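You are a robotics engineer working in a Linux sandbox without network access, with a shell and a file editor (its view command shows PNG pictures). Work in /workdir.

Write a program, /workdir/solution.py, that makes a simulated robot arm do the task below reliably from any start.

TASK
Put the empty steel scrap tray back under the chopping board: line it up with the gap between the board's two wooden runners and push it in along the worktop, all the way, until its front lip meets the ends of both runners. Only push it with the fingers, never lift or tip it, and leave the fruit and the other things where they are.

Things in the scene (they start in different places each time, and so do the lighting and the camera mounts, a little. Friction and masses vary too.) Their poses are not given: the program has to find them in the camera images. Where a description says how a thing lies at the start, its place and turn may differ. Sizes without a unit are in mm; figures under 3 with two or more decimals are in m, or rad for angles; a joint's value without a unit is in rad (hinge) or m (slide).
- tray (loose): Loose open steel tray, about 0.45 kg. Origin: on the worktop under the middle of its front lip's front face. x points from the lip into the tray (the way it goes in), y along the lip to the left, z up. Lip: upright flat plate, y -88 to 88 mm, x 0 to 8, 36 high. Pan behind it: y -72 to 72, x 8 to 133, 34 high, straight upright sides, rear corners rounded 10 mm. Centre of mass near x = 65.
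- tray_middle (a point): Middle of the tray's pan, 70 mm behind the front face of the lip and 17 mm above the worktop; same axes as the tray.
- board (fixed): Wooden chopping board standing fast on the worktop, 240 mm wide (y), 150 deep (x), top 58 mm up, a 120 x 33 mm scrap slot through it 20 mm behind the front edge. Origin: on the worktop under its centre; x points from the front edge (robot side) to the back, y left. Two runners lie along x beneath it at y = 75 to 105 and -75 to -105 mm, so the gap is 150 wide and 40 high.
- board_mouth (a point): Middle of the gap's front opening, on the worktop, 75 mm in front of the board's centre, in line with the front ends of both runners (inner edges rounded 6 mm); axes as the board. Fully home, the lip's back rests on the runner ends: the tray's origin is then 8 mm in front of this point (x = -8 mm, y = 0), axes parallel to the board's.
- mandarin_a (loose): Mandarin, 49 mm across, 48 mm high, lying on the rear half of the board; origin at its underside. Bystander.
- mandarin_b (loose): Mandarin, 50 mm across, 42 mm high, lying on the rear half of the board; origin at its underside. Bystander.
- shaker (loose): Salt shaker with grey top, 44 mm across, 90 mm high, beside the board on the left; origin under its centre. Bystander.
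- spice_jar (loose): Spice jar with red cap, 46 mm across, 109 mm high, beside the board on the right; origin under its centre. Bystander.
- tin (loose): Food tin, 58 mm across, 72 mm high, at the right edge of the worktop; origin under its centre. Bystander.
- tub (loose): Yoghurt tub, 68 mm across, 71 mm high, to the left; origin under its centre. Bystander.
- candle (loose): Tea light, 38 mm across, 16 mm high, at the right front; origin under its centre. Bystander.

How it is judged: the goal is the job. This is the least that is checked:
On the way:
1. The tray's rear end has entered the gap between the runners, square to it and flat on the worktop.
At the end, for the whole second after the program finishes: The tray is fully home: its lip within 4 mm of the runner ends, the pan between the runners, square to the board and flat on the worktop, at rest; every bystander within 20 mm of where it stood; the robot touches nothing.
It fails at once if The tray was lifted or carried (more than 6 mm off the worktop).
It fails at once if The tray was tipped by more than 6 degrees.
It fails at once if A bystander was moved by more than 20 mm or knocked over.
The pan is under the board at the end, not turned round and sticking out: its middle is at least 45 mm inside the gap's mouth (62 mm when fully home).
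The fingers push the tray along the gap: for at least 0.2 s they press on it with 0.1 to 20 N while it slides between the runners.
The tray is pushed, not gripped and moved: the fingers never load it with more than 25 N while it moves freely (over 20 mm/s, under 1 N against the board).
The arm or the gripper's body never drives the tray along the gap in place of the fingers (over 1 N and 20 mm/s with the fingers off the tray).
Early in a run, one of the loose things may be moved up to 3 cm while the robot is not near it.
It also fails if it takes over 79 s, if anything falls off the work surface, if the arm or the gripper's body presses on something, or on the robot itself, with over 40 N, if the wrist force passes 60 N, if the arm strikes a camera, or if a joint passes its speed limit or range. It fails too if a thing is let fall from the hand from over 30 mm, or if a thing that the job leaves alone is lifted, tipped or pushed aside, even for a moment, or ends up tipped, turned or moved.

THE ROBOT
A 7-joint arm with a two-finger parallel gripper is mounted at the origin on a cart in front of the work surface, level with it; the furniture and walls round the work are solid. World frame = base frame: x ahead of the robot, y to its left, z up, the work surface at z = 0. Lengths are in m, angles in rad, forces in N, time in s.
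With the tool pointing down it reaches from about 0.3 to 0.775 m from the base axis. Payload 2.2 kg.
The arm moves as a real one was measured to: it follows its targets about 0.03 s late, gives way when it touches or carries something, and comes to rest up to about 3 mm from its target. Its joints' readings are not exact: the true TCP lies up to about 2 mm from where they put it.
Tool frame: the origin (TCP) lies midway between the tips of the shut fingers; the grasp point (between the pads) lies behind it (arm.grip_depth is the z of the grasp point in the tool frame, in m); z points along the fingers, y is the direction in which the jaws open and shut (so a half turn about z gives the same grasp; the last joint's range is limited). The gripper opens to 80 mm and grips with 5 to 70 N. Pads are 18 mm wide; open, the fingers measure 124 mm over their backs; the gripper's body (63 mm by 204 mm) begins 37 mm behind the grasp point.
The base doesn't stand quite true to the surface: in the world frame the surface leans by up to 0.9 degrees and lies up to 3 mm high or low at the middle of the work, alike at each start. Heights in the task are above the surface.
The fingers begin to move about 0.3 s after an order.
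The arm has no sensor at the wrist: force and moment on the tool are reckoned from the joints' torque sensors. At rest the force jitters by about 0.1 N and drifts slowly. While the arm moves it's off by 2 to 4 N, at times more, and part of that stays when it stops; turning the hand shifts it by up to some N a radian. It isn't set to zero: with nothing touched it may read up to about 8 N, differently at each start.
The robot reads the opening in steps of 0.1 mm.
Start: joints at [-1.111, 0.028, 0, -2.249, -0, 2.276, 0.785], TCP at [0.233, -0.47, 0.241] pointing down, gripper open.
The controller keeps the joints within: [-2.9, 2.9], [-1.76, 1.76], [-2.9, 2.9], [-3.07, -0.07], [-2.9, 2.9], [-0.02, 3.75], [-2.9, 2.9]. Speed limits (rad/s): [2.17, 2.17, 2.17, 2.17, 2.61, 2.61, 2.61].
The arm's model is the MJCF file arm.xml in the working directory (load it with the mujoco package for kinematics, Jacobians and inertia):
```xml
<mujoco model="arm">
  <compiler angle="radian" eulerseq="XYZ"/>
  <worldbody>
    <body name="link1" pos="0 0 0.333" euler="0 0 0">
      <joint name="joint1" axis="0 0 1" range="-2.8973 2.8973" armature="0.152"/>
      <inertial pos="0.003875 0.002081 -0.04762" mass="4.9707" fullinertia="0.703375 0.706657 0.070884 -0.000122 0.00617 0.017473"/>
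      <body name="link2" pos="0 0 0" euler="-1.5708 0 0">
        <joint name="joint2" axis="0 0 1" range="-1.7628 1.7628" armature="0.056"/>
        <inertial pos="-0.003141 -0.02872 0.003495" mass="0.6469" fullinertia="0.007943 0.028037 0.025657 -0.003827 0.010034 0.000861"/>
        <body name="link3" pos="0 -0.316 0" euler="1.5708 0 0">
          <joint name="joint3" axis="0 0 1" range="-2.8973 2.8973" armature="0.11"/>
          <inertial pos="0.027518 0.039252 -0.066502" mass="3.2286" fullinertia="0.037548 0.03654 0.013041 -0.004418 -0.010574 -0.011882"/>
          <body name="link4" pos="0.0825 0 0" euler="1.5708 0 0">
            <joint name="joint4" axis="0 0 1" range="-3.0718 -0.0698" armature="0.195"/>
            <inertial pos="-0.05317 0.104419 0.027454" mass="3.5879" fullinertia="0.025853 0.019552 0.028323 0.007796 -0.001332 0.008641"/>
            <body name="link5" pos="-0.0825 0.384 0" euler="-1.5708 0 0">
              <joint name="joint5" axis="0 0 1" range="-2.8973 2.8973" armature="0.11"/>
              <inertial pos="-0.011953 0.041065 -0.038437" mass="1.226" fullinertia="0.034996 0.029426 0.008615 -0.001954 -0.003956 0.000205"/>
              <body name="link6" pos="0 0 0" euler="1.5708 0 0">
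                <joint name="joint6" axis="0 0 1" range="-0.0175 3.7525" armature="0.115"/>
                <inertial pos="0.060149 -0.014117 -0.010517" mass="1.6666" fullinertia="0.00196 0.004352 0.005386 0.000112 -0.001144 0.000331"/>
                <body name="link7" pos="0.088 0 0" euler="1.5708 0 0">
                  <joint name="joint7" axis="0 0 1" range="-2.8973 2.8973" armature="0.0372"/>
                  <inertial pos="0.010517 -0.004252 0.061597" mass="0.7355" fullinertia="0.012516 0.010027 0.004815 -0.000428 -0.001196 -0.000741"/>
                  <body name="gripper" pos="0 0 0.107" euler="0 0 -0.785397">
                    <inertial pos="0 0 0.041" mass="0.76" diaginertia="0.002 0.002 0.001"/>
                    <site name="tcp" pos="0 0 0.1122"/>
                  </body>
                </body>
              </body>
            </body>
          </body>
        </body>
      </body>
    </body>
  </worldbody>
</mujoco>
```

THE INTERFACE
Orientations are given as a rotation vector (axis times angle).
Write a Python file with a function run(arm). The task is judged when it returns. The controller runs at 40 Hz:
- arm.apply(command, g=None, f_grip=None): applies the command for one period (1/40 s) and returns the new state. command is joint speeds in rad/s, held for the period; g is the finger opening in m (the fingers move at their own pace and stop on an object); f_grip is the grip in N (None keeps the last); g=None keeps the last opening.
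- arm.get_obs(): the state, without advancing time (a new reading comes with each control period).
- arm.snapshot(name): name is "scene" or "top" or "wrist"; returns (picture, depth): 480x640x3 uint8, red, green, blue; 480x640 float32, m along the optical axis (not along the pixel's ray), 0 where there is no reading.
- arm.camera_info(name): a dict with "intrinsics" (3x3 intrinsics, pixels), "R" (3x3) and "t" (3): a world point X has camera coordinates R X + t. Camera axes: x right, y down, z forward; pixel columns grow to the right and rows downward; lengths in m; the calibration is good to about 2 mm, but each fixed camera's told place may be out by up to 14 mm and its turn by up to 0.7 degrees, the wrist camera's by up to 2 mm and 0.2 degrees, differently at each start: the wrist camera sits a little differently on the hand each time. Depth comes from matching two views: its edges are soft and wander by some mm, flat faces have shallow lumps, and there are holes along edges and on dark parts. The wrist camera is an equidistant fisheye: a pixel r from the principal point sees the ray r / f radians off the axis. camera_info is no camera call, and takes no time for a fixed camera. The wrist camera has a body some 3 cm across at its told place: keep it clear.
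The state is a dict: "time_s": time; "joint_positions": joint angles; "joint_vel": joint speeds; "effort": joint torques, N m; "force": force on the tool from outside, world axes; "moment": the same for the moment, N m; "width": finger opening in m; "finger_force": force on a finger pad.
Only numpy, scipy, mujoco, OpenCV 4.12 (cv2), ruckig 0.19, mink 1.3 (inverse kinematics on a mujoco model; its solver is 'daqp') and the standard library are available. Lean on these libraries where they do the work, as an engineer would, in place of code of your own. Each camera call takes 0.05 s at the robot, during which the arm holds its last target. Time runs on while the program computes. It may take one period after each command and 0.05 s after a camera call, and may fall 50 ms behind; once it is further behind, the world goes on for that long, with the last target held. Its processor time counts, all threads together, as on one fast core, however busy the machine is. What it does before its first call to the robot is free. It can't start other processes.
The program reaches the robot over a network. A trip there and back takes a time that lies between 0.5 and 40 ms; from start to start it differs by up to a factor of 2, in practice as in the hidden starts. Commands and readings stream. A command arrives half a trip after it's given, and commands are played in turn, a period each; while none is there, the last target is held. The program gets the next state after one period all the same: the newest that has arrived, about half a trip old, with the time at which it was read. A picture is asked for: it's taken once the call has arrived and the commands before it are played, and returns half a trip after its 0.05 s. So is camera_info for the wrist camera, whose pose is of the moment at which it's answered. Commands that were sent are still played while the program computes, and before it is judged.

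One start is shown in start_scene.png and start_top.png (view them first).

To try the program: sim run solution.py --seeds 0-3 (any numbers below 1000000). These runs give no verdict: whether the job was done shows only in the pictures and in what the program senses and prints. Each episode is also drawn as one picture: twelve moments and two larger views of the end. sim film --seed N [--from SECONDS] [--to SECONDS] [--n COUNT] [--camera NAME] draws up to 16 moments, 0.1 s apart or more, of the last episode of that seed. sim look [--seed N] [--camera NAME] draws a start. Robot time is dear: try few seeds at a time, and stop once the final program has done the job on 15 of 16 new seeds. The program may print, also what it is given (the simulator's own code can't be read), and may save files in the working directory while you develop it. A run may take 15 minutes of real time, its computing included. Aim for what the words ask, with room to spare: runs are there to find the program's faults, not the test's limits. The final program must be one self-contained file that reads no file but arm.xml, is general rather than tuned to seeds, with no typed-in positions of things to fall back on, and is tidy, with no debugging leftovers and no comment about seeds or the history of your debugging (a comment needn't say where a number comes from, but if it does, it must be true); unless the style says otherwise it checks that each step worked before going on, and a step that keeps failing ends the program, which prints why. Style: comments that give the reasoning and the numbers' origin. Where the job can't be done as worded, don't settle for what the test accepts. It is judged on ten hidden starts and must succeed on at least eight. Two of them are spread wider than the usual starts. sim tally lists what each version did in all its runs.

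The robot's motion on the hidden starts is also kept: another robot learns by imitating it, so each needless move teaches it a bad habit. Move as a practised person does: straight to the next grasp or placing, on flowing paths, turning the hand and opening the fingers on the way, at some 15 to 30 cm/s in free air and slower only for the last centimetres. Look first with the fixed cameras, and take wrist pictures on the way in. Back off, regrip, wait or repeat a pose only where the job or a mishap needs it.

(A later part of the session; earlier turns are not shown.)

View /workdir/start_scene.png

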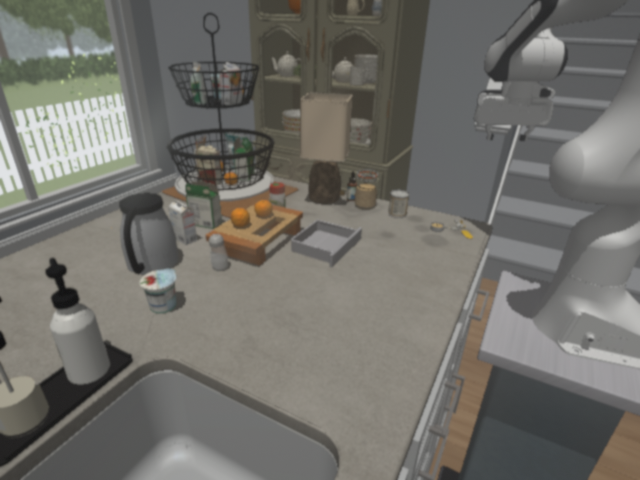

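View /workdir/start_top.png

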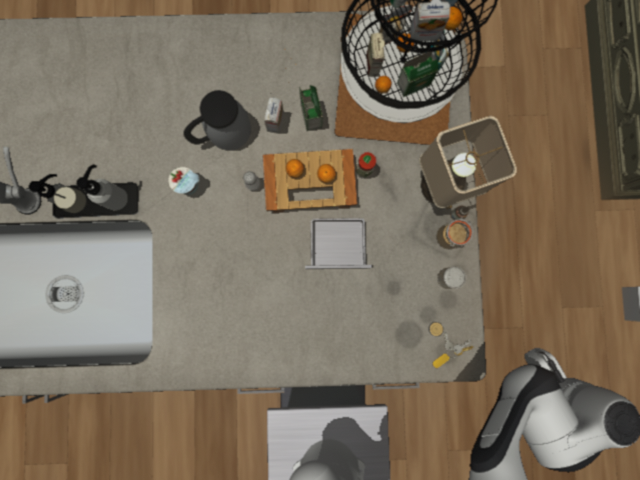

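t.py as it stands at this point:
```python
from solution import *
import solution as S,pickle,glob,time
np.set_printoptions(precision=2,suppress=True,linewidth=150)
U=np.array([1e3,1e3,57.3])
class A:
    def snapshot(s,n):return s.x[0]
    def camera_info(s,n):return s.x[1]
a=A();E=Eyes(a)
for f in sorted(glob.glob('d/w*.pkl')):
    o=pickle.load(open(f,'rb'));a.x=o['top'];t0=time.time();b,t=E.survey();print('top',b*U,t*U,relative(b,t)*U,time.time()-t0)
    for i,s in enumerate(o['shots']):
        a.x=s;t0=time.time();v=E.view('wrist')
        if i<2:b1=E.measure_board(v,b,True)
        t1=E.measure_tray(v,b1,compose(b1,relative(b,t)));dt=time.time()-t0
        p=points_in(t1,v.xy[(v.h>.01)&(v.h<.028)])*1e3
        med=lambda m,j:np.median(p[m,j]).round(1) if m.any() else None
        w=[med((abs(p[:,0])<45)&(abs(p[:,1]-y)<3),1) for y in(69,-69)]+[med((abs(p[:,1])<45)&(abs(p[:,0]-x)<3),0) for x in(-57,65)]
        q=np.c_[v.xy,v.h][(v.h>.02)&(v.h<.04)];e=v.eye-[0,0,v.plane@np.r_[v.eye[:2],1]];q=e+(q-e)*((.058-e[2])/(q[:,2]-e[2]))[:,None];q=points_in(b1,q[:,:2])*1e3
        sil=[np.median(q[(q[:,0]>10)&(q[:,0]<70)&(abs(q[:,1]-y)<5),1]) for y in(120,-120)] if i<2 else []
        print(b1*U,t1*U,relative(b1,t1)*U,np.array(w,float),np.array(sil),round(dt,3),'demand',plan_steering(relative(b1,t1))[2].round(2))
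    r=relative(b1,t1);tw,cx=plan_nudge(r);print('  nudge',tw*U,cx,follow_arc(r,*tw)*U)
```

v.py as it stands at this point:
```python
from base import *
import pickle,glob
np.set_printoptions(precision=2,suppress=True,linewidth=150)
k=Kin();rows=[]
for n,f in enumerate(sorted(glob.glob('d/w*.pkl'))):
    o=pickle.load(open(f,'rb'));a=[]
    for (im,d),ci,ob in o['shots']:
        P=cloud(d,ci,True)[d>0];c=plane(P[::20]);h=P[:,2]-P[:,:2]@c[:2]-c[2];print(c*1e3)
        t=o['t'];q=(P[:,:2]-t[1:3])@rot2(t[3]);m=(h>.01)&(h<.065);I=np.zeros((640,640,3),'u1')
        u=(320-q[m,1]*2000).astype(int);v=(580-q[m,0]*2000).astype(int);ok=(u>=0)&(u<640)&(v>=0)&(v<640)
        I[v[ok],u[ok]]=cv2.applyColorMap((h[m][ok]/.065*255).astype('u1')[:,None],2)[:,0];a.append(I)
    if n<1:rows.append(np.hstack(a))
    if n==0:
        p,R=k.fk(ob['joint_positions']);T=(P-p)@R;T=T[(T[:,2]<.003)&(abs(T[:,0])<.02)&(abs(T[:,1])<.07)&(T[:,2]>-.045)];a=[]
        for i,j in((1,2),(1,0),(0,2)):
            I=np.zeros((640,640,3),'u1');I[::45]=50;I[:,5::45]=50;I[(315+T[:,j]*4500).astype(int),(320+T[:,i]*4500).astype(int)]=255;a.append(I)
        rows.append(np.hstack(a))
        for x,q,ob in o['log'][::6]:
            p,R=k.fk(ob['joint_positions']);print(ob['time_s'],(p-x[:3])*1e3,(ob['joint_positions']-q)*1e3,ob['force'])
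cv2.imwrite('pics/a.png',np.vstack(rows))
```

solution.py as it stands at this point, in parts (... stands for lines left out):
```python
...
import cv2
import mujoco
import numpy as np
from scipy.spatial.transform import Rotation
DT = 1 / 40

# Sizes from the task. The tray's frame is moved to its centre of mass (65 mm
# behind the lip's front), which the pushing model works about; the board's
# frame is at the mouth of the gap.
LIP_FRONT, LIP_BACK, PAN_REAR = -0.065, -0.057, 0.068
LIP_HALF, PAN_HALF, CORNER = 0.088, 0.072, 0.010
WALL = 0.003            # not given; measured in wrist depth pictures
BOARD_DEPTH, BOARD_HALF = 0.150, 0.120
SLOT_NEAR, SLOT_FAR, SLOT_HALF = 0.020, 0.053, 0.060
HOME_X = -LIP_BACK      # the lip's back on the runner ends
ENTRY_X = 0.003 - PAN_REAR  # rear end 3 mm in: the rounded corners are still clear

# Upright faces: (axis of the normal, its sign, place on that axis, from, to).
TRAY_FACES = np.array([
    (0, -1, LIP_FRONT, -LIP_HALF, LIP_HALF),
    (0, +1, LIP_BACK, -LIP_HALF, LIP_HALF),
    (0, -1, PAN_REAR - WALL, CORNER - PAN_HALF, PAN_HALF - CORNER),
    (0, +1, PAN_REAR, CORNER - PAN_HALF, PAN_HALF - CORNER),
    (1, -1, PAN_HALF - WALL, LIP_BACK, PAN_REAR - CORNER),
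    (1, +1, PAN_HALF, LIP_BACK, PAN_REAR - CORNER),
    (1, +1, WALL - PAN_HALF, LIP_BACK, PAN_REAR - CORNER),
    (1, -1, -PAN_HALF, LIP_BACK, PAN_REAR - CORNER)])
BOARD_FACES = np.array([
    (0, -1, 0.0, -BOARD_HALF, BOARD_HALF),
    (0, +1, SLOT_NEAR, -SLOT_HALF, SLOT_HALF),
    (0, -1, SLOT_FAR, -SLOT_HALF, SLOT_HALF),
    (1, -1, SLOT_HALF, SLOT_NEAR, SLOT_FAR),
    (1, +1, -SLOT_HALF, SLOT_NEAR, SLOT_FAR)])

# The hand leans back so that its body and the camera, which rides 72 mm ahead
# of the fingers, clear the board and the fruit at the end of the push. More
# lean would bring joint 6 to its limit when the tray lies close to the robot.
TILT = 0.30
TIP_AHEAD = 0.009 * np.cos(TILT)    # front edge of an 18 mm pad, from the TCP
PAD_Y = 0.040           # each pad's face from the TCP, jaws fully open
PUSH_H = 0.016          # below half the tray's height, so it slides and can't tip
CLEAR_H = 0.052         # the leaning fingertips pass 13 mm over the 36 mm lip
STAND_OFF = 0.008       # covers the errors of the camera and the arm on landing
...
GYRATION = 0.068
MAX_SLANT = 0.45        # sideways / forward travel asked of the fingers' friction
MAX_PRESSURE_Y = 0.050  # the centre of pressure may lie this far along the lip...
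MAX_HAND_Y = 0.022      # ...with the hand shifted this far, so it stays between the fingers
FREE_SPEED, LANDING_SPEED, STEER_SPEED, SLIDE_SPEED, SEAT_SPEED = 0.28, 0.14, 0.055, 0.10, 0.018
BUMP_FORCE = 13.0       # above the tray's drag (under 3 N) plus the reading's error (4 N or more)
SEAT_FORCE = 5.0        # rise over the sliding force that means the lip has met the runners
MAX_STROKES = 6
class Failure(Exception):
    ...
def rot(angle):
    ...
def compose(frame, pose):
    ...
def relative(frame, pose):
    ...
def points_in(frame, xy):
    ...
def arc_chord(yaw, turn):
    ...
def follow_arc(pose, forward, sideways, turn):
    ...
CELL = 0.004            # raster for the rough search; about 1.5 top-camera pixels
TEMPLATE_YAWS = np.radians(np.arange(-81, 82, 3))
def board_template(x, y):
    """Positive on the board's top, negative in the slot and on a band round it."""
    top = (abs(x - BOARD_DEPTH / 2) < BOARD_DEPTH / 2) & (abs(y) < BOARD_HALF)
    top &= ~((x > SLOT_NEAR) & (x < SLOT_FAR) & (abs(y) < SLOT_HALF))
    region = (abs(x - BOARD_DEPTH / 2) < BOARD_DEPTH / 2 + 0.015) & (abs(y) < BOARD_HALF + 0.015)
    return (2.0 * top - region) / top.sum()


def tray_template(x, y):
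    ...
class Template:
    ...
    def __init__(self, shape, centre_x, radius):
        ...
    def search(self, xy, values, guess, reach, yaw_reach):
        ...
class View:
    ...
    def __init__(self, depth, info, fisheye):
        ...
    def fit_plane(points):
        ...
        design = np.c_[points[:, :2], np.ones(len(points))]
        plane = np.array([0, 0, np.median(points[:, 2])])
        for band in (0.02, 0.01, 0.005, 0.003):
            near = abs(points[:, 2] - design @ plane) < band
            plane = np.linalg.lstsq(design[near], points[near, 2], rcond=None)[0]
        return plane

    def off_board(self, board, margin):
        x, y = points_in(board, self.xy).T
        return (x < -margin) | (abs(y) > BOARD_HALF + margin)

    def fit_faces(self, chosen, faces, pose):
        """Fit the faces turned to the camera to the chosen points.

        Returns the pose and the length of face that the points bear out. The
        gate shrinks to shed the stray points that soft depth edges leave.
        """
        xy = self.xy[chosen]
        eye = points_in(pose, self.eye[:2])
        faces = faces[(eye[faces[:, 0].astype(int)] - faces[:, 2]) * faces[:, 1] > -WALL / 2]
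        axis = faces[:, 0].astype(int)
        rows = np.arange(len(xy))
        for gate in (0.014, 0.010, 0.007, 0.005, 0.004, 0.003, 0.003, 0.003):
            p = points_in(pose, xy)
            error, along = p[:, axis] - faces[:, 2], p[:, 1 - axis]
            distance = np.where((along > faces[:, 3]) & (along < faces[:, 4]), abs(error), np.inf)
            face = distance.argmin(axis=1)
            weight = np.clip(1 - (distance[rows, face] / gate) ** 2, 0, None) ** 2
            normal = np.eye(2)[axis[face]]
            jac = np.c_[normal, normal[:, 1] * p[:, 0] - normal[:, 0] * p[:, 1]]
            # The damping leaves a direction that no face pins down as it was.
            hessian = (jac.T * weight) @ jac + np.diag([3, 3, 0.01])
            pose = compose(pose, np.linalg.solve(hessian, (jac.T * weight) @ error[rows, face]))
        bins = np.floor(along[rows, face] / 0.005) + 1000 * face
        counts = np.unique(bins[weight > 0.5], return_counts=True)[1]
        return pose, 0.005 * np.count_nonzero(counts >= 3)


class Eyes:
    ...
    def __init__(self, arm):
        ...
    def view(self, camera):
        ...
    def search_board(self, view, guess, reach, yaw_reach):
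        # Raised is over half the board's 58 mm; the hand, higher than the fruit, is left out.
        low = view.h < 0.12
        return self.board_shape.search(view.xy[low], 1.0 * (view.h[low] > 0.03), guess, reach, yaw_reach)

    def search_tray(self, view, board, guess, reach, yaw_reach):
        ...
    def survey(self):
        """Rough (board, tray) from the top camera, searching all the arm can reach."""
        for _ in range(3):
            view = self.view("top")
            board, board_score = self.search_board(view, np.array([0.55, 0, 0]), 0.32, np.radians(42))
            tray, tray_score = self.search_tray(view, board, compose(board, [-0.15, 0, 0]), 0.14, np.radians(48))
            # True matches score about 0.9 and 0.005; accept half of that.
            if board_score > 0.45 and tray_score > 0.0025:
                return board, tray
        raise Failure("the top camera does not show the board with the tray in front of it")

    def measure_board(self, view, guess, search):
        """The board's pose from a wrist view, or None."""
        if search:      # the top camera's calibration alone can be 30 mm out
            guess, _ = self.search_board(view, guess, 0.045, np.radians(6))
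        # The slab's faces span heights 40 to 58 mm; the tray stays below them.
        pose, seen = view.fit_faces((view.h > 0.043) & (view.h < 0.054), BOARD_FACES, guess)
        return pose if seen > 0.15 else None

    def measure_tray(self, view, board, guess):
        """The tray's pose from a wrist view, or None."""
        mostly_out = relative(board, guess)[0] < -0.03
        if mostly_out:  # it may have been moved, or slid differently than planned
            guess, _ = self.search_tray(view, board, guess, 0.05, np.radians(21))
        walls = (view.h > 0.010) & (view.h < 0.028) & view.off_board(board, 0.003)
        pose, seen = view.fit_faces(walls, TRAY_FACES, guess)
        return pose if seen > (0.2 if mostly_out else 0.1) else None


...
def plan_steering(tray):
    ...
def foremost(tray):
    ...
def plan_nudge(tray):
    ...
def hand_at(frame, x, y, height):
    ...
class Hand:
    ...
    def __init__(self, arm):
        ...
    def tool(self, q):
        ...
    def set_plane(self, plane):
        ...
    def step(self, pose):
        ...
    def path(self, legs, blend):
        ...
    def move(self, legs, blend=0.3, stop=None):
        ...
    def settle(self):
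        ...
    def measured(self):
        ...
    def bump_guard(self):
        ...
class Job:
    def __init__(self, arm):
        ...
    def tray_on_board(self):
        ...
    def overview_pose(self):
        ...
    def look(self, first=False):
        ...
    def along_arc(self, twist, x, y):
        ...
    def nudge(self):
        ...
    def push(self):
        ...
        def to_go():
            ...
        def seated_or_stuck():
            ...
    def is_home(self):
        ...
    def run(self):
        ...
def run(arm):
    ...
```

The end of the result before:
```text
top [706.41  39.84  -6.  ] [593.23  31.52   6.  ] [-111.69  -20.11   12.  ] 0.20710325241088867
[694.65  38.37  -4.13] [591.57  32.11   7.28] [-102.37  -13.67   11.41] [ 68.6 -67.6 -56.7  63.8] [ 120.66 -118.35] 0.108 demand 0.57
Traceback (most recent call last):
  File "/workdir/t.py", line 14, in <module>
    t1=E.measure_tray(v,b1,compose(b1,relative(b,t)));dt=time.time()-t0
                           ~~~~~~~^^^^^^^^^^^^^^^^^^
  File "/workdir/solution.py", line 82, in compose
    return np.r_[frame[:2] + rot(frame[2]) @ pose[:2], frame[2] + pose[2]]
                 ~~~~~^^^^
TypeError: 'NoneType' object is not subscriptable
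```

```bash
cd /workdir; python - <<'E'
s=open('t.py').read()
s=s.replace("if i<2:b1=E.measure_board(v,b,True)","if i<2:\n            g,sc=E.search_board(v,b,.045,.11);b1,seen=v.fit_faces((v.h>.043)&(v.h<.054),BOARD_FACES,g);print('   ',g*U,sc,seen)")
open('t.py','w').write(s)
E
OMP_NUM_THREADS=1 python t.py
```

```text
top [706.41  39.84  -6.  ] [593.23  31.52   6.  ] [-111.69  -20.11   12.  ] 0.501521110534668
    [690.41  31.84  -6.  ] 0.4461755156517029 0.41000000000000003
[694.65  38.37  -4.13] [591.57  32.11   7.28] [-102.37  -13.67   11.41] [ 68.6 -67.6 -56.7  63.8] [ 120.66 -118.35] 0.077 demand 0.57
    [662.92  35.73  -9.  ] 0.2577803134918213 0.035
[662.2   32.19  -3.86] [591.09  31.8    7.08] [-70.92  -5.18  10.94] [ 68.7 -67.8 -56.9  63.5] [ 122.38 -122.52] 0.083 demand 0.83
[662.2   32.19  -3.86] [590.7   31.69   7.3 ] [-71.31  -5.31  11.16] [ 68.5 -68.1 -56.6  64.2] [] 0.057 demand 0.84
  nudge [-1.2   4.   -2.56] -0.03 [-73.18  -1.58   8.6 ]
top [658.1    4.07   3.  ] [536.31 -19.78  -6.  ] [-122.88  -17.44   -9.  ] 0.12613892555236816
    [614.1   43.93  -3.  ] 0.4012351930141449 0.025
Traceback (most recent call last):
  File "/workdir/t.py", line 16, in <module>
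    p=points_in(t1,v.xy[(v.h>.01)&(v.h<.028)])*1e3
      ~~~~~~~~~^^^^^^^^^^^^^^^^^^^^^^^^^^^^^^^
  File "/workdir/solution.py", line 91, in points_in
    return (xy - frame[:2]) @ rot(frame[2])
                 ~~~~~^^^^
TypeError: 'NoneType' object is not subscriptable
```

```bash
cd /workdir; python - <<'E'
s=open('solution.py').read()
s=s.replace("""        # Raised is over half the board's 58 mm; the hand, higher than the fruit, is left out.
        low = view.h < 0.12
        return self.board_shape.search(view.xy[low], 1.0 * (view.h[low] > 0.03), guess, reach, yaw_reach)""","""        # +1 above the tray's height, -1 below, 0 where unseen; the hand, over the fruit, is left out.
        low = view.h < 0.12
        return self.board_shape.search(view.xy[low], np.sign(view.h[low] - 0.04), guess, reach, yaw_reach)""")
s=s.replace("WALL = 0.003","WALL = 0.004").replace("return (2.0 * top - region) / top.sum()","return (2.0 * top - region) / region.sum()")
s=s.replace("            # True matches","            print(board_score,tray_score)\n            # True matches")
open('solution.py','w').write(s)
E
OMP_NUM_THREADS=1 python t.py; sed -i '/print(board_score/d' solution.py
```

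```text
0.8257543444633484 0.00411961181089282
top [702.41  39.84  -6.  ] [593.23  31.52   6.  ] [-107.71  -19.69   12.  ] 0.10970425605773926
    [694.41  35.84  -6.  ] 0.41971924901008606 0.41000000000000003
[694.65  38.37  -4.13] [591.48  32.75   7.26] [-102.5   -13.04   11.39] [ 68.  -68.2 -56.7  63.8] [ 120.66 -118.35] 0.056 demand 0.53
    [690.41  31.84  -6.  ] 0.19685286283493042 0.43
[694.23  37.77  -4.02] [591.01  32.4    6.93] [-102.58  -12.59   10.95] [ 68.1 -68.4 -56.9  63.5] [ 120.28 -118.21] 0.056 demand 0.52
[694.23  37.77  -4.02] [590.99  32.01   7.22] [-102.58  -12.98   11.24] [ 68.2 -68.4 -56.9  63.9] [] 0.041 demand 0.53
  nudge [-4.2  14.   -8.95] -0.03 [-108.4     0.41    2.29]
0.8432226181030273 0.004113399423658848
top [654.1    4.07   3.  ] [536.31 -19.78  -6.  ] [-118.88  -17.65   -9.  ] 0.10936808586120605
    [650.1   24.07   3.  ] 0.33677566051483154 0.385
[653.64  16.56   2.01] [541.13  -8.58  -8.  ] [-113.32  -21.18  -10.01] [ 68.4 -68.9 -57.   64.3] [ 121.41 -122.36] 0.057 demand 1.22
    [646.  40.   0.] 0.15318168699741364 0.295
[652.57  40.02   1.81] [540.8   -8.69  -8.33] [-113.25  -45.16  -10.14] [ 68.1 -69.1 -57.1  64.3] [nan nan] 0.058 demand 2.48
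[652.57  40.02   1.81] [541.19  -9.27  -8.09] [-112.88  -45.75   -9.9 ] [ 68.5 -69.3 -57.5  64.5] [] 0.042 demand 2.52
  nudge [ 4.6 46.   9.8] 0.010000000000000002 [-104.3    -0.38   -0.1 ]
0.8354377746582031 0.004265764262527227
top [611.64 188.41  12.  ] [500.92 157.22   6.  ] [-114.79   -7.48   -6.  ] 0.1700894832611084
    [615.64 176.41  12.  ] 0.278666615486145 0.41500000000000004
[617.46 173.69  10.39] [513.39 139.73   7.61] [-108.48  -14.64   -2.78] [ 68.9 -68.8 -57.3  64.5] [ 122.35 -119.2 ] 0.081 demand 0.81
    [626.92 168.27   9.  ] 0.096063993871212 0.315
[617.34 173.34  10.19] [513.58 139.1    7.66] [-108.18  -15.34   -2.53] [ 68.9 -69.  -57.1  64.5] [ 121.99 -119.13] 0.079 demand 0.84
[617.34 173.34  10.19] [514.24 138.42   7.76] [-107.65  -16.13   -2.43] [ 69.  -69.  -57.4  64.4] [] 0.058 demand 0.89
  nudge [ 0.   16.    1.98] 0.010000000000000002 [-107.25   -0.14   -0.45]
0.8389847278594971 0.004846934229135513
top [654.92 -32.27  -9.  ] [550.77  11.2  -24.  ] [-109.67   26.64  -15.  ] 0.09912109375
    [638.92 -28.27  -9.  ] 0.4385891556739807 0.43
[639.86 -34.6   -9.56] [540.66   5.34 -22.48] [-104.45   22.91  -12.92] [ 68.6 -69.5 -57.1  64.3] [ 121.34 -121.68] 0.076 demand 0.97
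    [638.92 -24.27  -9.  ] 0.22123968601226807 0.425
[639.62 -34.84  -9.32] [540.26   5.   -22.44] [-104.5    23.23  -13.13] [ 68.3 -69.4 -56.9  64.7] [ 121.4  -120.98] 0.072 demand 0.98
[639.62 -34.84  -9.32] [540.95   4.   -22.03] [-103.65   22.36  -12.71] [ 68.8 -69.4 -57.6  64.7] [] 0.05 demand 0.98
  nudge [ -4.4 -22.   12.1] -0.03 [-110.56    1.06   -0.6 ]
numpy/_core/fromnumeric.py:3860: RuntimeWarning: Mean of empty slice.
  return _methods._mean(a, axis=axis, dtype=dtype,
numpy/_core/_methods.py:144: RuntimeWarning: invalid value encountered in scalar divide
  ret = ret.dtype.type(ret / rcount)
```

```bash
cd /workdir; python - <<'E'
s=open('solution.py').read()
def R(a,b):
    global s
    assert a in s,a
    s=s.replace(a,b)
R("BOARD_DEPTH, BOARD_HALF = 0.150, 0.120","BOARD_DEPTH, BOARD_HALF, BOARD_TOP = 0.150, 0.120, 0.058")
R("""    (1, +1, -SLOT_HALF, SLOT_NEAR, SLOT_FAR)])""","""    (1, +1, -SLOT_HALF, SLOT_NEAR, SLOT_FAR),
    (1, -1, BOARD_HALF, 0.0, BOARD_DEPTH),      # the side edges, seen in outline from above the board
    (1, +1, -BOARD_HALF, 0.0, BOARD_DEPTH)])""")
R("""    def off_board(self""","""    def rays_at(self, chosen, height):
        \"\"\"Where the chosen points' rays cross a given height.\"\"\"
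        eye_h = self.eye[2] - self.plane @ np.r_[self.eye[:2], 1]
        share = (eye_h - height) / (eye_h - self.h[chosen])
        return self.eye[:2] + (self.xy[chosen] - self.eye[:2]) * share[:, None]

    def off_board(self""")
R("""    def fit_faces(self, chosen, faces, pose):
        \"\"\"Fit the faces turned to the camera to the chosen points.

        Returns the pose and the length of face that the points bear out. The
        gate shrinks to shed the stray points that soft depth edges leave.
        \"\"\"
        xy = self.xy[chosen]
""","""    def fit_faces(self, xy, faces, pose):
        \"\"\"Fit the faces turned to the camera to the points.

        Returns the pose and the lengths of x-facing and y-facing face that the
        points bear out. The gate shrinks to shed the stray points of soft edges.
        \"\"\"
""")
R("""        bins = np.floor(along[rows, face] / 0.005) + 1000 * face
        counts = np.unique(bins[weight > 0.5], return_counts=True)[1]
        return pose, 0.005 * np.count_nonzero(counts >= 3)""","""        # Count the 5 mm stretches of face that hold at least two close points.
        stretch = np.floor(along[rows, face] / 0.005) + 1000 * face
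        seen = [0.005 * np.count_nonzero(np.unique(stretch[(weight > 0.3) & (axis[face] == a)],
                                                   return_counts=True)[1] >= 2) for a in (0, 1)]
        return pose, seen""")
R("""        # +1 above the tray's height, -1 below, 0 where unseen; the hand, over the fruit, is left out.
        low = view.h < 0.12
        return self.board_shape.search(view.xy[low], np.sign(view.h[low] - 0.04), guess, reach, yaw_reach)""",
"""        # A map at the level of the board's top: +1 where rays end near it, -1 where
        # they pass on, 0 where taller things hide it.
        low = view.h < BOARD_TOP + 0.015
        return self.board_shape.search(view.rays_at(low, BOARD_TOP), np.sign(view.h[low] - 0.043),
                                       guess, reach, yaw_reach)""")
R("""        pose, seen = view.fit_faces((view.h > 0.043) & (view.h < 0.054), BOARD_FACES, guess)
        return pose if seen > 0.15 else None""","""        faces = view.xy[(view.h > 0.043) & (view.h < 0.054)]
        faces = faces[abs(points_in(guess, faces)[:, 1]) < BOARD_HALF - 0.015]
        # Rays that graze a side edge read a depth between the top's and the worktop's.
        edges = view.rays_at((view.h > 0.015) & (view.h < 0.043), BOARD_TOP)
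        x, y = points_in(guess, edges).T
        edges = edges[(x > 0.015) & (abs(y) > BOARD_HALF - 0.015)]
        pose, (across, lengthwise) = view.fit_faces(np.r_[faces, edges], BOARD_FACES, guess)
        # Without a search the guess is an earlier fit, and only the front edge is wanted.
        return pose if across > 0.12 and (lengthwise > 0.06 or not search) else None""")
R("""        pose, seen = view.fit_faces(walls, TRAY_FACES, guess)
        return pose if seen > (0.2 if mostly_out else 0.1) else None""","""        pose, (across, lengthwise) = view.fit_faces(view.xy[walls], TRAY_FACES, guess)
        return pose if across > 0.06 and (lengthwise > 0.1 or not mostly_out) else None""")
R("about 0.9 and 0.005; accept half","about 0.8 and 0.004; accept half")
R("board_score > 0.45 and tray_score > 0.0025","board_score > 0.4 and tray_score > 0.002")
open('solution.py','w').write(s)
s=open('t.py').read()
R("b1,seen=v.fit_faces((v.h>.043)&(v.h<.054),BOARD_FACES,g);print('   ',g*U,sc,seen)","b1=E.measure_board(v,b,True);print('   ',g*U,sc)")
s=s.replace("a=A()","ff=View.fit_faces\ndef g(*a):\n    r=ff(*a);print('      seen',np.array(r[1]));return r\nView.fit_faces=g\na=A()")
open('t.py','w').write(s)
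E
OMP_NUM_THREADS=1 python t.py
```

```text
top [698.41  39.84  -6.  ] [593.23  31.52   6.  ] [-103.73  -19.27   12.  ] 0.09649014472961426
      seen [0.33 0.18]
    [690.1   35.93  -3.  ] 0.5527031421661377
      seen [0.28 0.22]
[694.64  38.8   -4.08] [591.48  32.75   7.26] [-102.47  -13.38   11.34] [ 68.  -68.2 -56.7  63.8] [ 120.28 -118.95] 0.108 demand 0.55
      seen [0.34 0.14]
    [686.  32.   0.] 0.4002693295478821
      seen [0.26 0.21]
[694.26  38.14  -4.05] [591.01  32.4    6.93] [-102.58  -13.01   10.98] [ 68.1 -68.4 -56.9  63.5] [ 120.04 -118.57] 0.087 demand 0.54
      seen [0.24 0.2 ]
[694.26  38.14  -4.05] [590.99  32.01   7.22] [-102.58  -13.4    11.27] [ 68.2 -68.4 -56.9  63.9] [] 0.048 demand 0.55
  nudge [-4.2  14.   -8.95] -0.03 [-108.4    -0.01    2.32]
top [650.1    4.07   3.  ] [536.31 -19.78  -6.  ] [-114.89  -17.86   -9.  ] 0.07013654708862305
      seen [0.34 0.14]
    [646.  20.   0.] 0.5335426330566406
      seen [0.28 0.24]
[653.64  16.15   2.03] [541.13  -8.58  -8.  ] [-113.32  -20.73  -10.03] [ 68.4 -68.9 -57.   64.3] [ 121.45 -122.22] 0.087 demand 1.19
      seen [0.29 0.12]
    [646.  16.   0.] 0.3843727707862854
      seen [0.27 0.21]
[653.35  15.44   1.85] [540.8   -8.69  -8.33] [-113.27  -20.48  -10.18] [ 68.1 -69.1 -57.1  64.3] [ 121.56 -121.99] 0.087 demand 1.19
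      seen [0.24 0.21]
[653.35  15.44   1.85] [541.19  -9.27  -8.09] [-112.9   -21.07   -9.94] [ 68.5 -69.3 -57.5  64.5] [] 0.049 demand 1.22
  nudge [ 0.   22.    9.54] 0.035 [-110.92    0.81   -0.4 ]
top [607.64 188.41  12.  ] [500.92 157.22   6.  ] [-110.87   -8.32   -6.  ] 0.06315374374389648
      seen [0.33 0.2 ]
    [610.92 172.27   9.  ] 0.494415283203125
      seen [0.29 0.24]
[617.38 174.07  10.36] [513.39 139.73   7.61] [-108.47  -15.08   -2.75] [ 68.9 -68.8 -57.3  64.5] [ 122.29 -119.56] 0.086 demand 0.83
      seen [0.23 0.13]
    [610.92 172.27   9.  ] 0.3335821032524109
      seen [0.27 0.24]
[617.27 173.59  10.16] [513.58 139.1    7.66] [-108.15  -15.66   -2.5 ] [ 68.9 -69.  -57.1  64.5] [ 121.87 -119.38] 0.087 demand 0.86
      seen [0.29 0.24]
[617.27 173.59  10.16] [514.24 138.42   7.76] [-107.61  -16.45   -2.4 ] [ 69.  -69.  -57.4  64.4] [] 0.049 demand 0.91
  nudge [ 0.   16.    2.97] 0.015 [-107.36   -0.45    0.57]
top [650.92 -32.27  -9.  ] [550.77  11.2  -24.  ] [-105.72   27.26  -15.  ] 0.06397175788879395
      seen [0.33 0.19]
    [634.92 -32.27  -9.  ] 0.5840786099433899
      seen [0.24 0.22]
[639.84 -34.62  -9.62] [540.66   5.34 -22.48] [-104.46   22.84  -12.86] [ 68.6 -69.5 -57.1  64.3] [ 121.51 -121.66] 0.086 demand 0.97
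      seen [0.34 0.17]
    [634.92 -32.27  -9.  ] 0.4428873658180237
      seen [0.25 0.2 ]
[639.63 -34.9   -9.28] [540.26   5.   -22.44] [-104.51   23.35  -13.16] [ 68.3 -69.4 -56.9  64.7] [ 121.41 -120.95] 0.088 demand 0.99
      seen [0.26 0.24]
[639.63 -34.9   -9.28] [540.95   4.   -22.03] [-103.66   22.48  -12.75] [ 68.8 -69.4 -57.6  64.7] [] 0.05 demand 0.98
  nudge [ -4.8 -24.   13.2] -0.03 [-110.98   -0.82    0.46]
```

```bash
cd /workdir; sed -i 's/view.h\[low\] - 0.043/view.h[low] - 0.048/' solution.py
cat > tail.py <<'E'

import pickle,time
_run=run;LOG=[];U=np.array([1e3,1e3,57.3]);np.set_printoptions(precision=1,suppress=True,linewidth=150)
_st=Hand.step
def st(s,p):
    _st(s,p);LOG.append((s.state['time_s'],p.copy(),s.tool(s.state['joint_positions'])[0],np.array(s.state['force']),s.plane,s.measured()))
Hand.step=st
_l=Job.look
def l(s,first=False):
    print(' t=%.2f predicted'%s.hand.state['time_s'],s.tray_on_board()*U);_l(s,first);print('   measured',s.tray_on_board()*U,'demand %.2f'%plan_steering(s.tray_on_board())[2],'board',s.board*U);J[0]=s
Job.look=l;J=[None]
def run(arm):
    _run(arm);pickle.dump((LOG,J[0] and J[0].board),open('d/l%d.pkl'%time.time_ns(),'wb'))
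E
cat solution.py tail.py > dev.py; sim run dev.py --seeds 0-3
cat > pl.py <<'E'
import pickle,glob,sys,numpy as np,cv2
from solution import *
n=int(sys.argv[1]);rows=[]
for f in sorted(glob.glob('d/l*.pkl'))[-n:]:
    L,b=pickle.load(open(f,'rb'));t=np.array([l[0] for l in L]);P=np.array([l[1] for l in L]);M=np.array([l[2] for l in L]);F=np.array([l[3] for l in L]);pl=np.array([l[4] for l in L])
    M[:,2]-=(M[:,:2]*pl[:,:2]).sum(1)+pl[:,2];F=F-F[np.argmin(abs(t-3))];F[:,:2]=F[:,:2]@rot(b[2]);E=M-P[:,:3];E[:,:2]=E[:,:2]@rot(b[2])
    Q=np.c_[points_in(b,M[:,:2]),M[:,2]];a=[]
    for Y,sc,g in((Q*1e3,.7,50),(E*1e3,15,2),(F,10,5)):
        I=np.full((300,640,3),255,'u1')
        for k in range(-5,6):I[int(np.clip(150-k*g*sc,0,299))]=220 if k else 120
        for s in range(16):I[:,s*40]=225
        for j,c in enumerate([(0,0,255),(0,150,0),(255,0,0)]):cv2.polylines(I,[np.c_[t*40*(1 if t[-1]<16 else .5),150-Y[:,j]*sc].astype('i4')],False,c)
        a.append(I)
    rows.append(np.hstack(a))
cv2.imwrite('pics/a.png',np.vstack(rows))
E
python pl.py 4
```

View /workdir/pics/a.png

```text
seed 0: ran (9.61 s, 0.13 s of it while the program computed)
  peaks (forces smoothed over 0.04 s; joint_speed as a share of its limit): {'wrist_N': 7.08, 'joint_speed': 0.38}
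  printed:
     t=3.09 predicted [-103.7  -19.3   12. ]
    tray: 159.5 mm from home, -12.9 mm off the axis, 11.3 deg askew
       measured [-102.5  -12.9   11.3] demand 0.52 board [694.4  38.7  -4. ]
    widest gap between lip and runner ends: -0.4 mm
    done: the tray is home
seed 1: ran (9.77 s, 0.15 s of it while the program computed)
  peaks (forces smoothed over 0.04 s; joint_speed as a share of its limit): {'wrist_N': 5.82, 'joint_speed': 0.76}
  printed:
     t=3.33 predicted [-110.9   -8.3   -6. ]
    tray: 165.2 mm from home, -15.9 mm off the axis, -2.2 deg askew
       measured [-108.2  -15.9   -2.2] demand 0.87 board [617.3 174.1  10.2]
    widest gap between lip and runner ends: -0.3 mm
    done: the tray is home
seed 2: ran (4.83 s, 0.12 s of it while the program computed)
  peaks (forces smoothed over 0.04 s; joint_speed as a share of its limit): {'wrist_N': 4.64, 'joint_speed': 0.7}
  printed:
     t=2.88 predicted [-105.7   27.3  -15. ]
    tray: 161.7 mm from home, 22.6 mm off the axis, -13.0 deg askew
       measured [-104.7   22.6  -13. ] demand 0.95 board [639.9 -34.8  -9.6]
    stopped: the path leaves the arm's joint range or speed limit
seed 3: ran (11.91 s, 0.16 s of it while the program computed)
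  peaks (forces smoothed over 0.04 s; joint_speed as a share of its limit): {'wrist_N': 6.82, 'joint_speed': 0.46}
  printed:
     t=2.88 predicted [-114.  -28.   -6.]
    tray: 170.7 mm from home, -21.2 mm off the axis, -9.7 deg askew
       measured [-113.7  -21.2   -9.7] demand 1.20 board [653.7  16.1   2. ]
     t=5.96 predicted [-111.8    0.7   -0.2]
    tray: 169.1 mm from home, -1.0 mm off the axis, 0.4 deg askew
       measured [-112.1   -1.     0.4] demand 0.04 board [653.7  16.1   2. ]
    widest gap between lip and runner ends: -0.3 mm
    done: the tray is home
seed 0 drawn, picture: /workdir/pics/film_14_0.png
seed 1 drawn, picture: /workdir/pics/film_14_1.png
seed 2 drawn, picture: /workdir/pics/film_14_2.png
seed 3 drawn, picture: /workdir/pics/film_14_3.png
4 run
```

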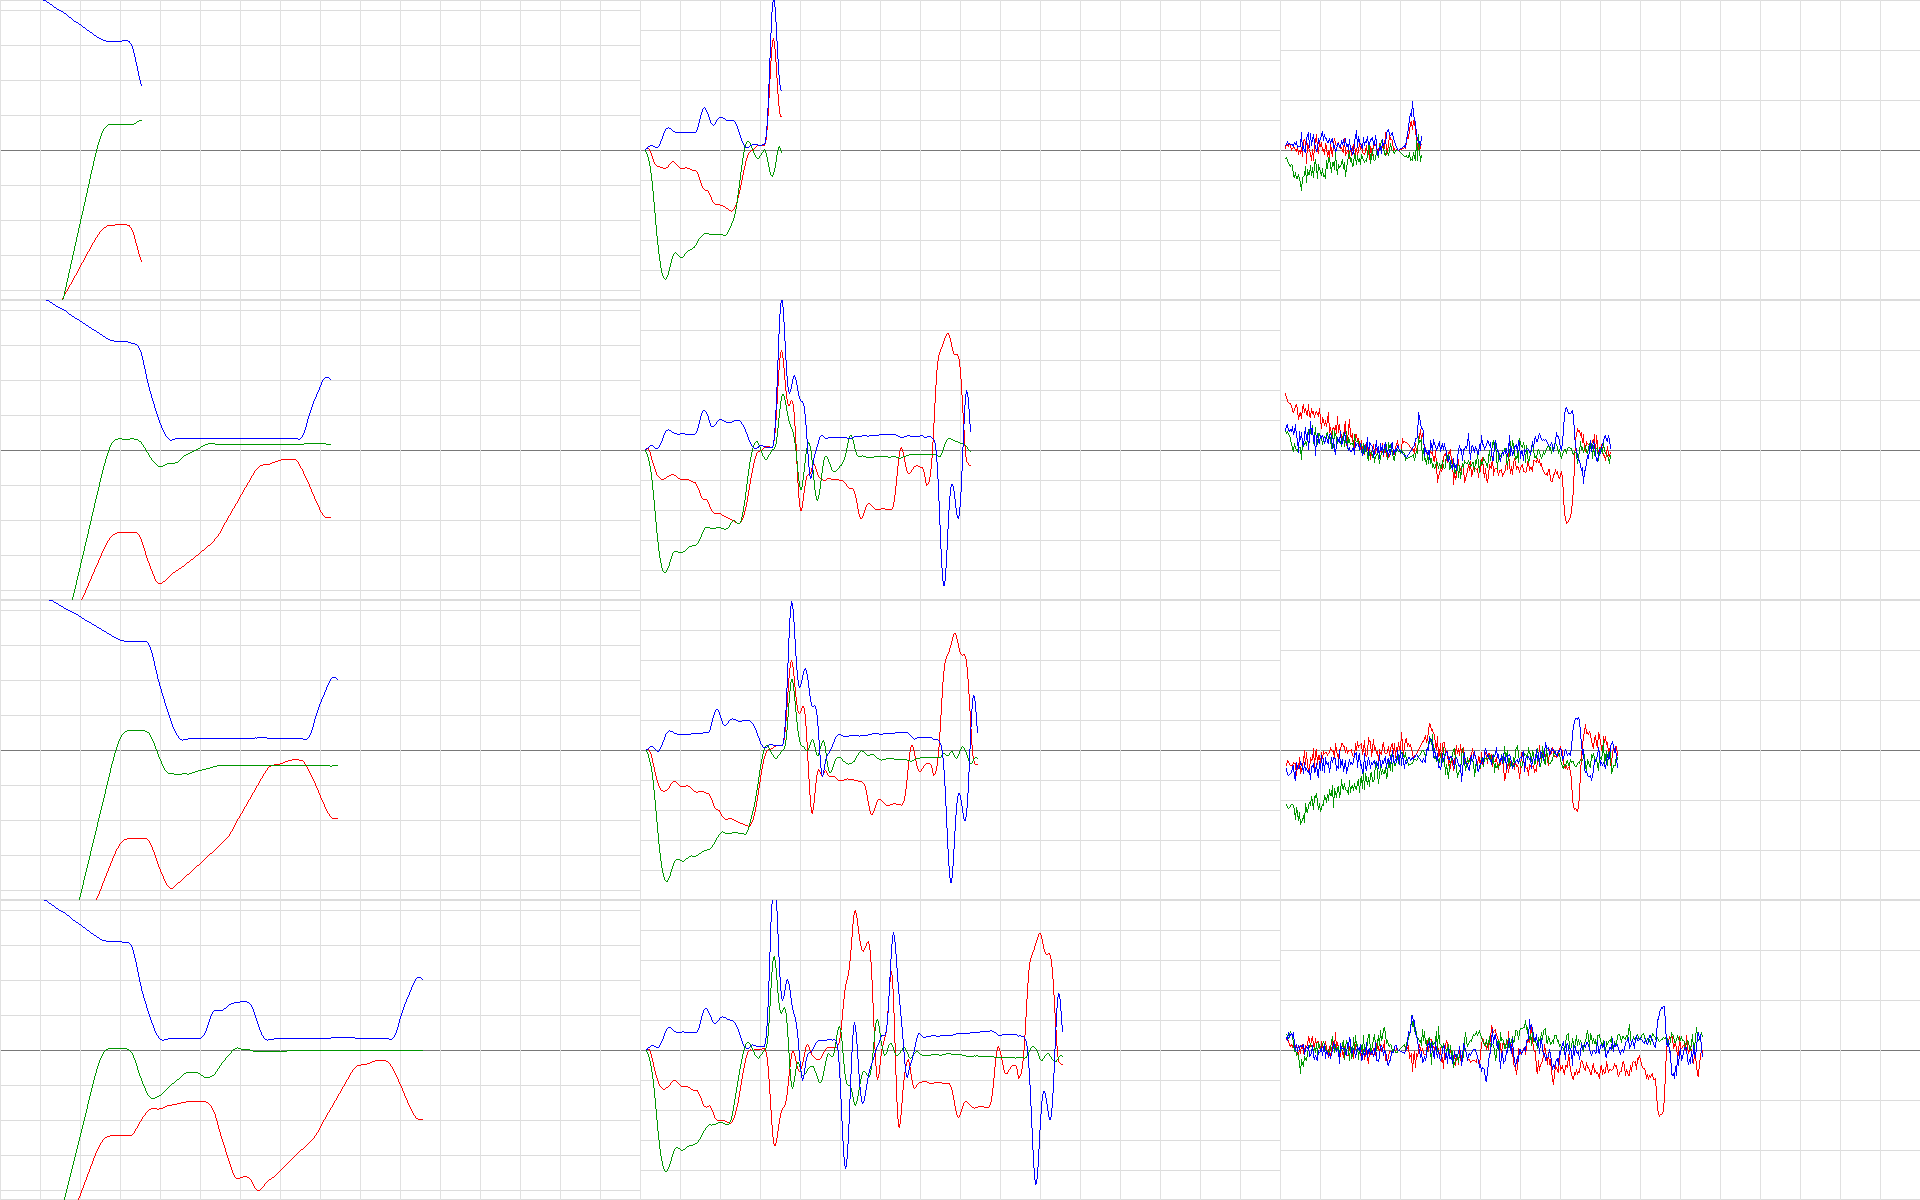

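View /workdir/pics/film_14_3.png

```bash
cd /workdir; cat > kin.py <<'E'
import sys,numpy as np,io,contextlib
import solution as S
from solution import *
np.set_printoptions(precision=2,suppress=True,linewidth=150)
class A:
    def __init__(s):s.q=np.array([-1.111,.028,0,-2.249,0,2.276,.785]);s.Q=[s.q]
    def get_obs(s):return dict(joint_positions=s.q.copy(),force=np.zeros(3),time_s=0)
    def apply(s,v,g=None):s.q=s.q+v*DT;s.Q.append(s.q);return s.get_obs()
def ep(b,r):
    a=A();j=Job.__new__(Job);j.hand=Hand(a);j.board=np.array(b);j.tray=compose(j.board,np.array(r));n=[0]
    def look(first=False):n[0]+=1
    j.look=look;j.is_home=lambda:True;ok=1
    try:
        with contextlib.redirect_stdout(io.StringIO()):j.run()
    except Failure as e:ok=0
    return ok,np.array(a.Q),n[0]
if __name__=='__main__':
    if len(sys.argv)>1:
        ok,Q,n=ep([.64,-.035,-.168],[-.1047,.0226,-.227]);print(Q[60::6])
    rng=np.random.default_rng(0);V=[];N=[];T=[]
    for i in range(120):
        b=[rng.uniform(.58,.73),rng.uniform(-.12,.22),rng.uniform(-.3,.3)];r=[rng.uniform(-.15,-.095),rng.uniform(-.06,.06),rng.uniform(-.4,.4)]
        ok,Q,n=ep(b,r);v=abs(np.diff(Q,axis=0));V.append(v.max()/DT);N.append(n);T.append(v[100:].sum(0))
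        if not ok:print('fail',np.array(b),np.array(r),n,Q[-1],v[-1]/DT)
    print(np.percentile(V,[50,90,100]),np.bincount(N),np.mean(T,0))
E
OMP_NUM_THREADS=1 python kin.py 1
```

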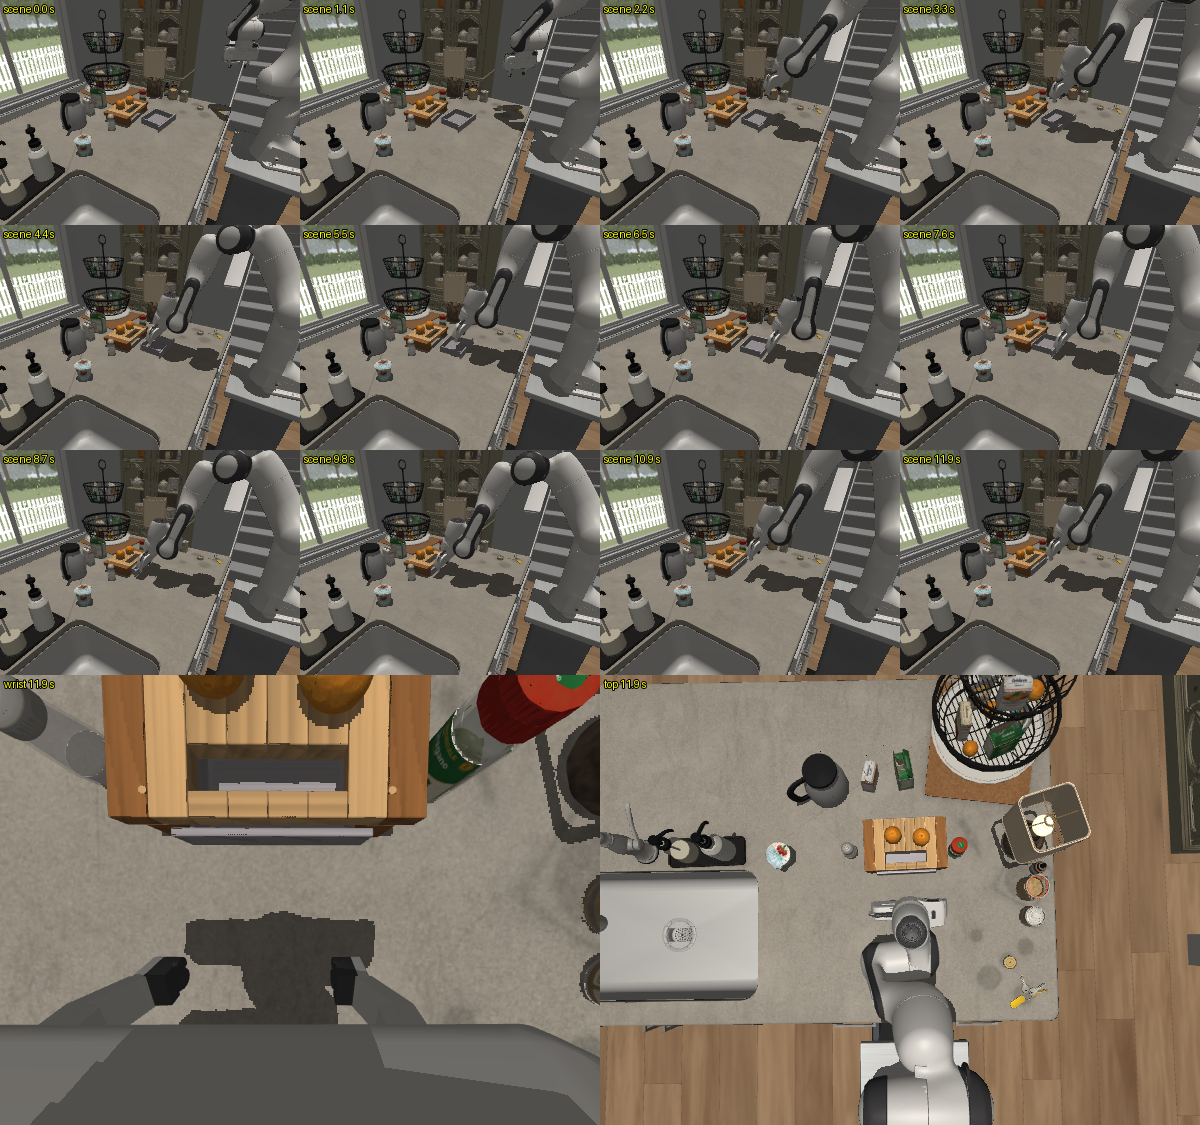

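```text
[[-0.64 -0.16  0.2  -2.68 -0.    2.69  0.99]
 [-0.57 -0.13  0.22 -2.68 -0.04  2.73  1.05]
 [-0.5  -0.09  0.23 -2.66 -0.09  2.78  1.12]
 [-0.43 -0.04  0.24 -2.64 -0.16  2.82  1.2 ]
 [-0.36  0.01  0.24 -2.59 -0.25  2.85  1.3 ]
 [-0.28  0.07  0.22 -2.54 -0.34  2.87  1.38]
 [-0.21  0.12  0.19 -2.5  -0.4   2.88  1.43]
 [-0.16  0.13  0.16 -2.48 -0.41  2.88  1.45]
 [-0.14  0.14  0.14 -2.48 -0.41  2.89  1.45]
 [-0.11  0.14  0.12 -2.49 -0.41  2.89  1.45]
 [-0.05  0.17  0.05 -2.52 -0.53  2.95  1.6 ]
 [ 0.07  0.23 -0.09 -2.55 -0.77  3.03  1.87]]
fail [ 0.62  0.02 -0.28] [-0.14  0.02  0.12] 1 [ 0.16  0.18 -0.03 -2.6  -0.85  3.03  1.94] [0.73 0.3  0.83 0.19 1.92 0.49 1.81]
fail [0.59 0.16 0.17] [-0.14  0.05 -0.35] 1 [ 0.25  0.11  0.1  -2.6  -0.67  2.94  1.83] [0.57 0.23 0.56 0.27 1.61 0.33 1.98]
fail [ 0.61  0.2  -0.08] [-0.14  0.02  0.34] 1 [ 0.46  0.23 -0.07 -2.58 -0.83  3.08  1.81] [0.98 0.32 1.17 0.24 1.86 0.68 1.51]
fail [0.6  0.21 0.23] [-0.1  -0.   -0.21] 1 [ 0.37  0.2  -0.09 -2.6  -0.76  3.07  1.76] [0.97 0.43 1.36 0.16 1.94 0.65 1.93]
fail [0.59 0.13 0.07] [-0.15  0.03 -0.39] 1 [ 0.16  0.07  0.12 -2.64 -0.72  2.93  1.92] [0.38 0.16 0.44 0.35 1.62 0.32 1.93]
fail [ 0.58  0.   -0.25] [-0.11 -0.03  0.16] 1 [-0.02  0.2  -0.16 -2.68 -0.83  3.2   1.58] [1.18 0.83 1.9  0.23 1.62 0.88 0.94]
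fail [ 0.61  0.01 -0.26] [-0.11 -0.05 -0.08] 2 [ 0.19  0.28 -0.22 -2.58 -1.41  3.12  2.45] [0.3  0.34 0.31 0.25 1.89 0.15 1.95]
fail [ 0.59 -0.1   0.22] [-0.12 -0.   -0.27] 1 [-0.3   0.09  0.12 -2.69  0.61  3.05 -0.03] [0.27 0.43 0.41 0.2  1.9  0.65 1.55]
fail [0.63 0.02 0.02] [-0.14 -0.01 -0.4 ] 1 [-0.    0.13 -0.01 -2.62 -0.6   3.02  1.6 ] [0.58 0.16 0.92 0.42 1.8  0.54 1.88]
fail [0.61 0.17 0.04] [-0.12  0.05 -0.33] 2 [ 0.29  0.27 -0.07 -2.57 -1.5   3.1   2.48] [0.23 0.31 0.24 0.22 1.77 0.08 1.81]
fail [0.65 0.14 0.  ] [-0.14 -0.02  0.06] 1 [ 0.34  0.23 -0.2  -2.64 -0.73  3.17  1.61] [1.42 0.38 1.84 0.32 1.52 0.86 1.25]
fail [ 0.6  -0.05 -0.04] [-0.12 -0.04  0.22] 1 [-0.21  0.1   0.12 -2.65  0.4   3.03  0.21] [0.47 0.61 0.34 0.1  1.53 0.44 1.92]
fail [0.62 0.13 0.04] [-0.1  -0.01 -0.07] 1 [ 0.29  0.23 -0.17 -2.61 -0.81  3.13  1.75] [1.27 0.54 1.73 0.09 1.96 0.79 1.8 ]
fail [ 0.6  -0.09  0.02] [-0.14  0.04 -0.38] 1 [-0.22  0.05  0.07 -2.72 -0.25  3.06  1.09] [0.33 0.18 0.62 0.51 1.77 0.67 1.83]
fail [ 0.64  0.04 -0.17] [-0.13 -0.03 -0.17] 2 [ 0.23  0.29 -0.22 -2.57 -1.32  3.14  2.31] [0.43 0.27 0.49 0.18 1.6  0.2  1.63]
fail [0.59 0.08 0.14] [-0.11  0.01 -0.3 ] 1 [ 0.01  0.05  0.1  -2.69 -0.45  3.03  1.37] [0.25 0.31 0.64 0.3  1.87 0.58 1.79]
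fail [ 0.6   0.11 -0.3 ] [-0.14 -0.01 -0.1 ] 1 [ 0.33  0.25 -0.05 -2.63 -1.42  2.97  2.86] [0.14 0.5  0.16 0.24 1.31 0.09 1.37]
fail [0.6  0.03 0.07] [-0.13  0.03 -0.22] 1 [-0.05  0.04  0.1  -2.71 -0.36  3.04  1.24] [0.24 0.22 0.51 0.4  1.69 0.6  1.62]
fail [ 0.62  0.2  -0.28] [-0.14 -0.03  0.19] 1 [ 0.48  0.26 -0.1  -2.56 -1.09  3.01  2.36] [0.58 0.31 0.75 0.15 1.99 0.48 1.79]
fail [ 0.63  0.01 -0.  ] [-0.12  0.04 -0.26] 2 [ 0.33  0.29 -0.52 -2.65 -1.21  3.34  1.89] [1.47 0.32 1.45 0.08 0.09 0.5  0.12]
fail [ 0.6  -0.04 -0.03] [-0.1   0.02 -0.18] 1 [-0.13  0.08  0.06 -2.69 -0.33  3.06  1.18] [0.49 0.4  0.82 0.33 1.84 0.72 1.73]
[1.04 1.88 1.99] [ 0 58 62] [1.04 1.17 0.87 1.35 0.77 0.83 0.95]
```

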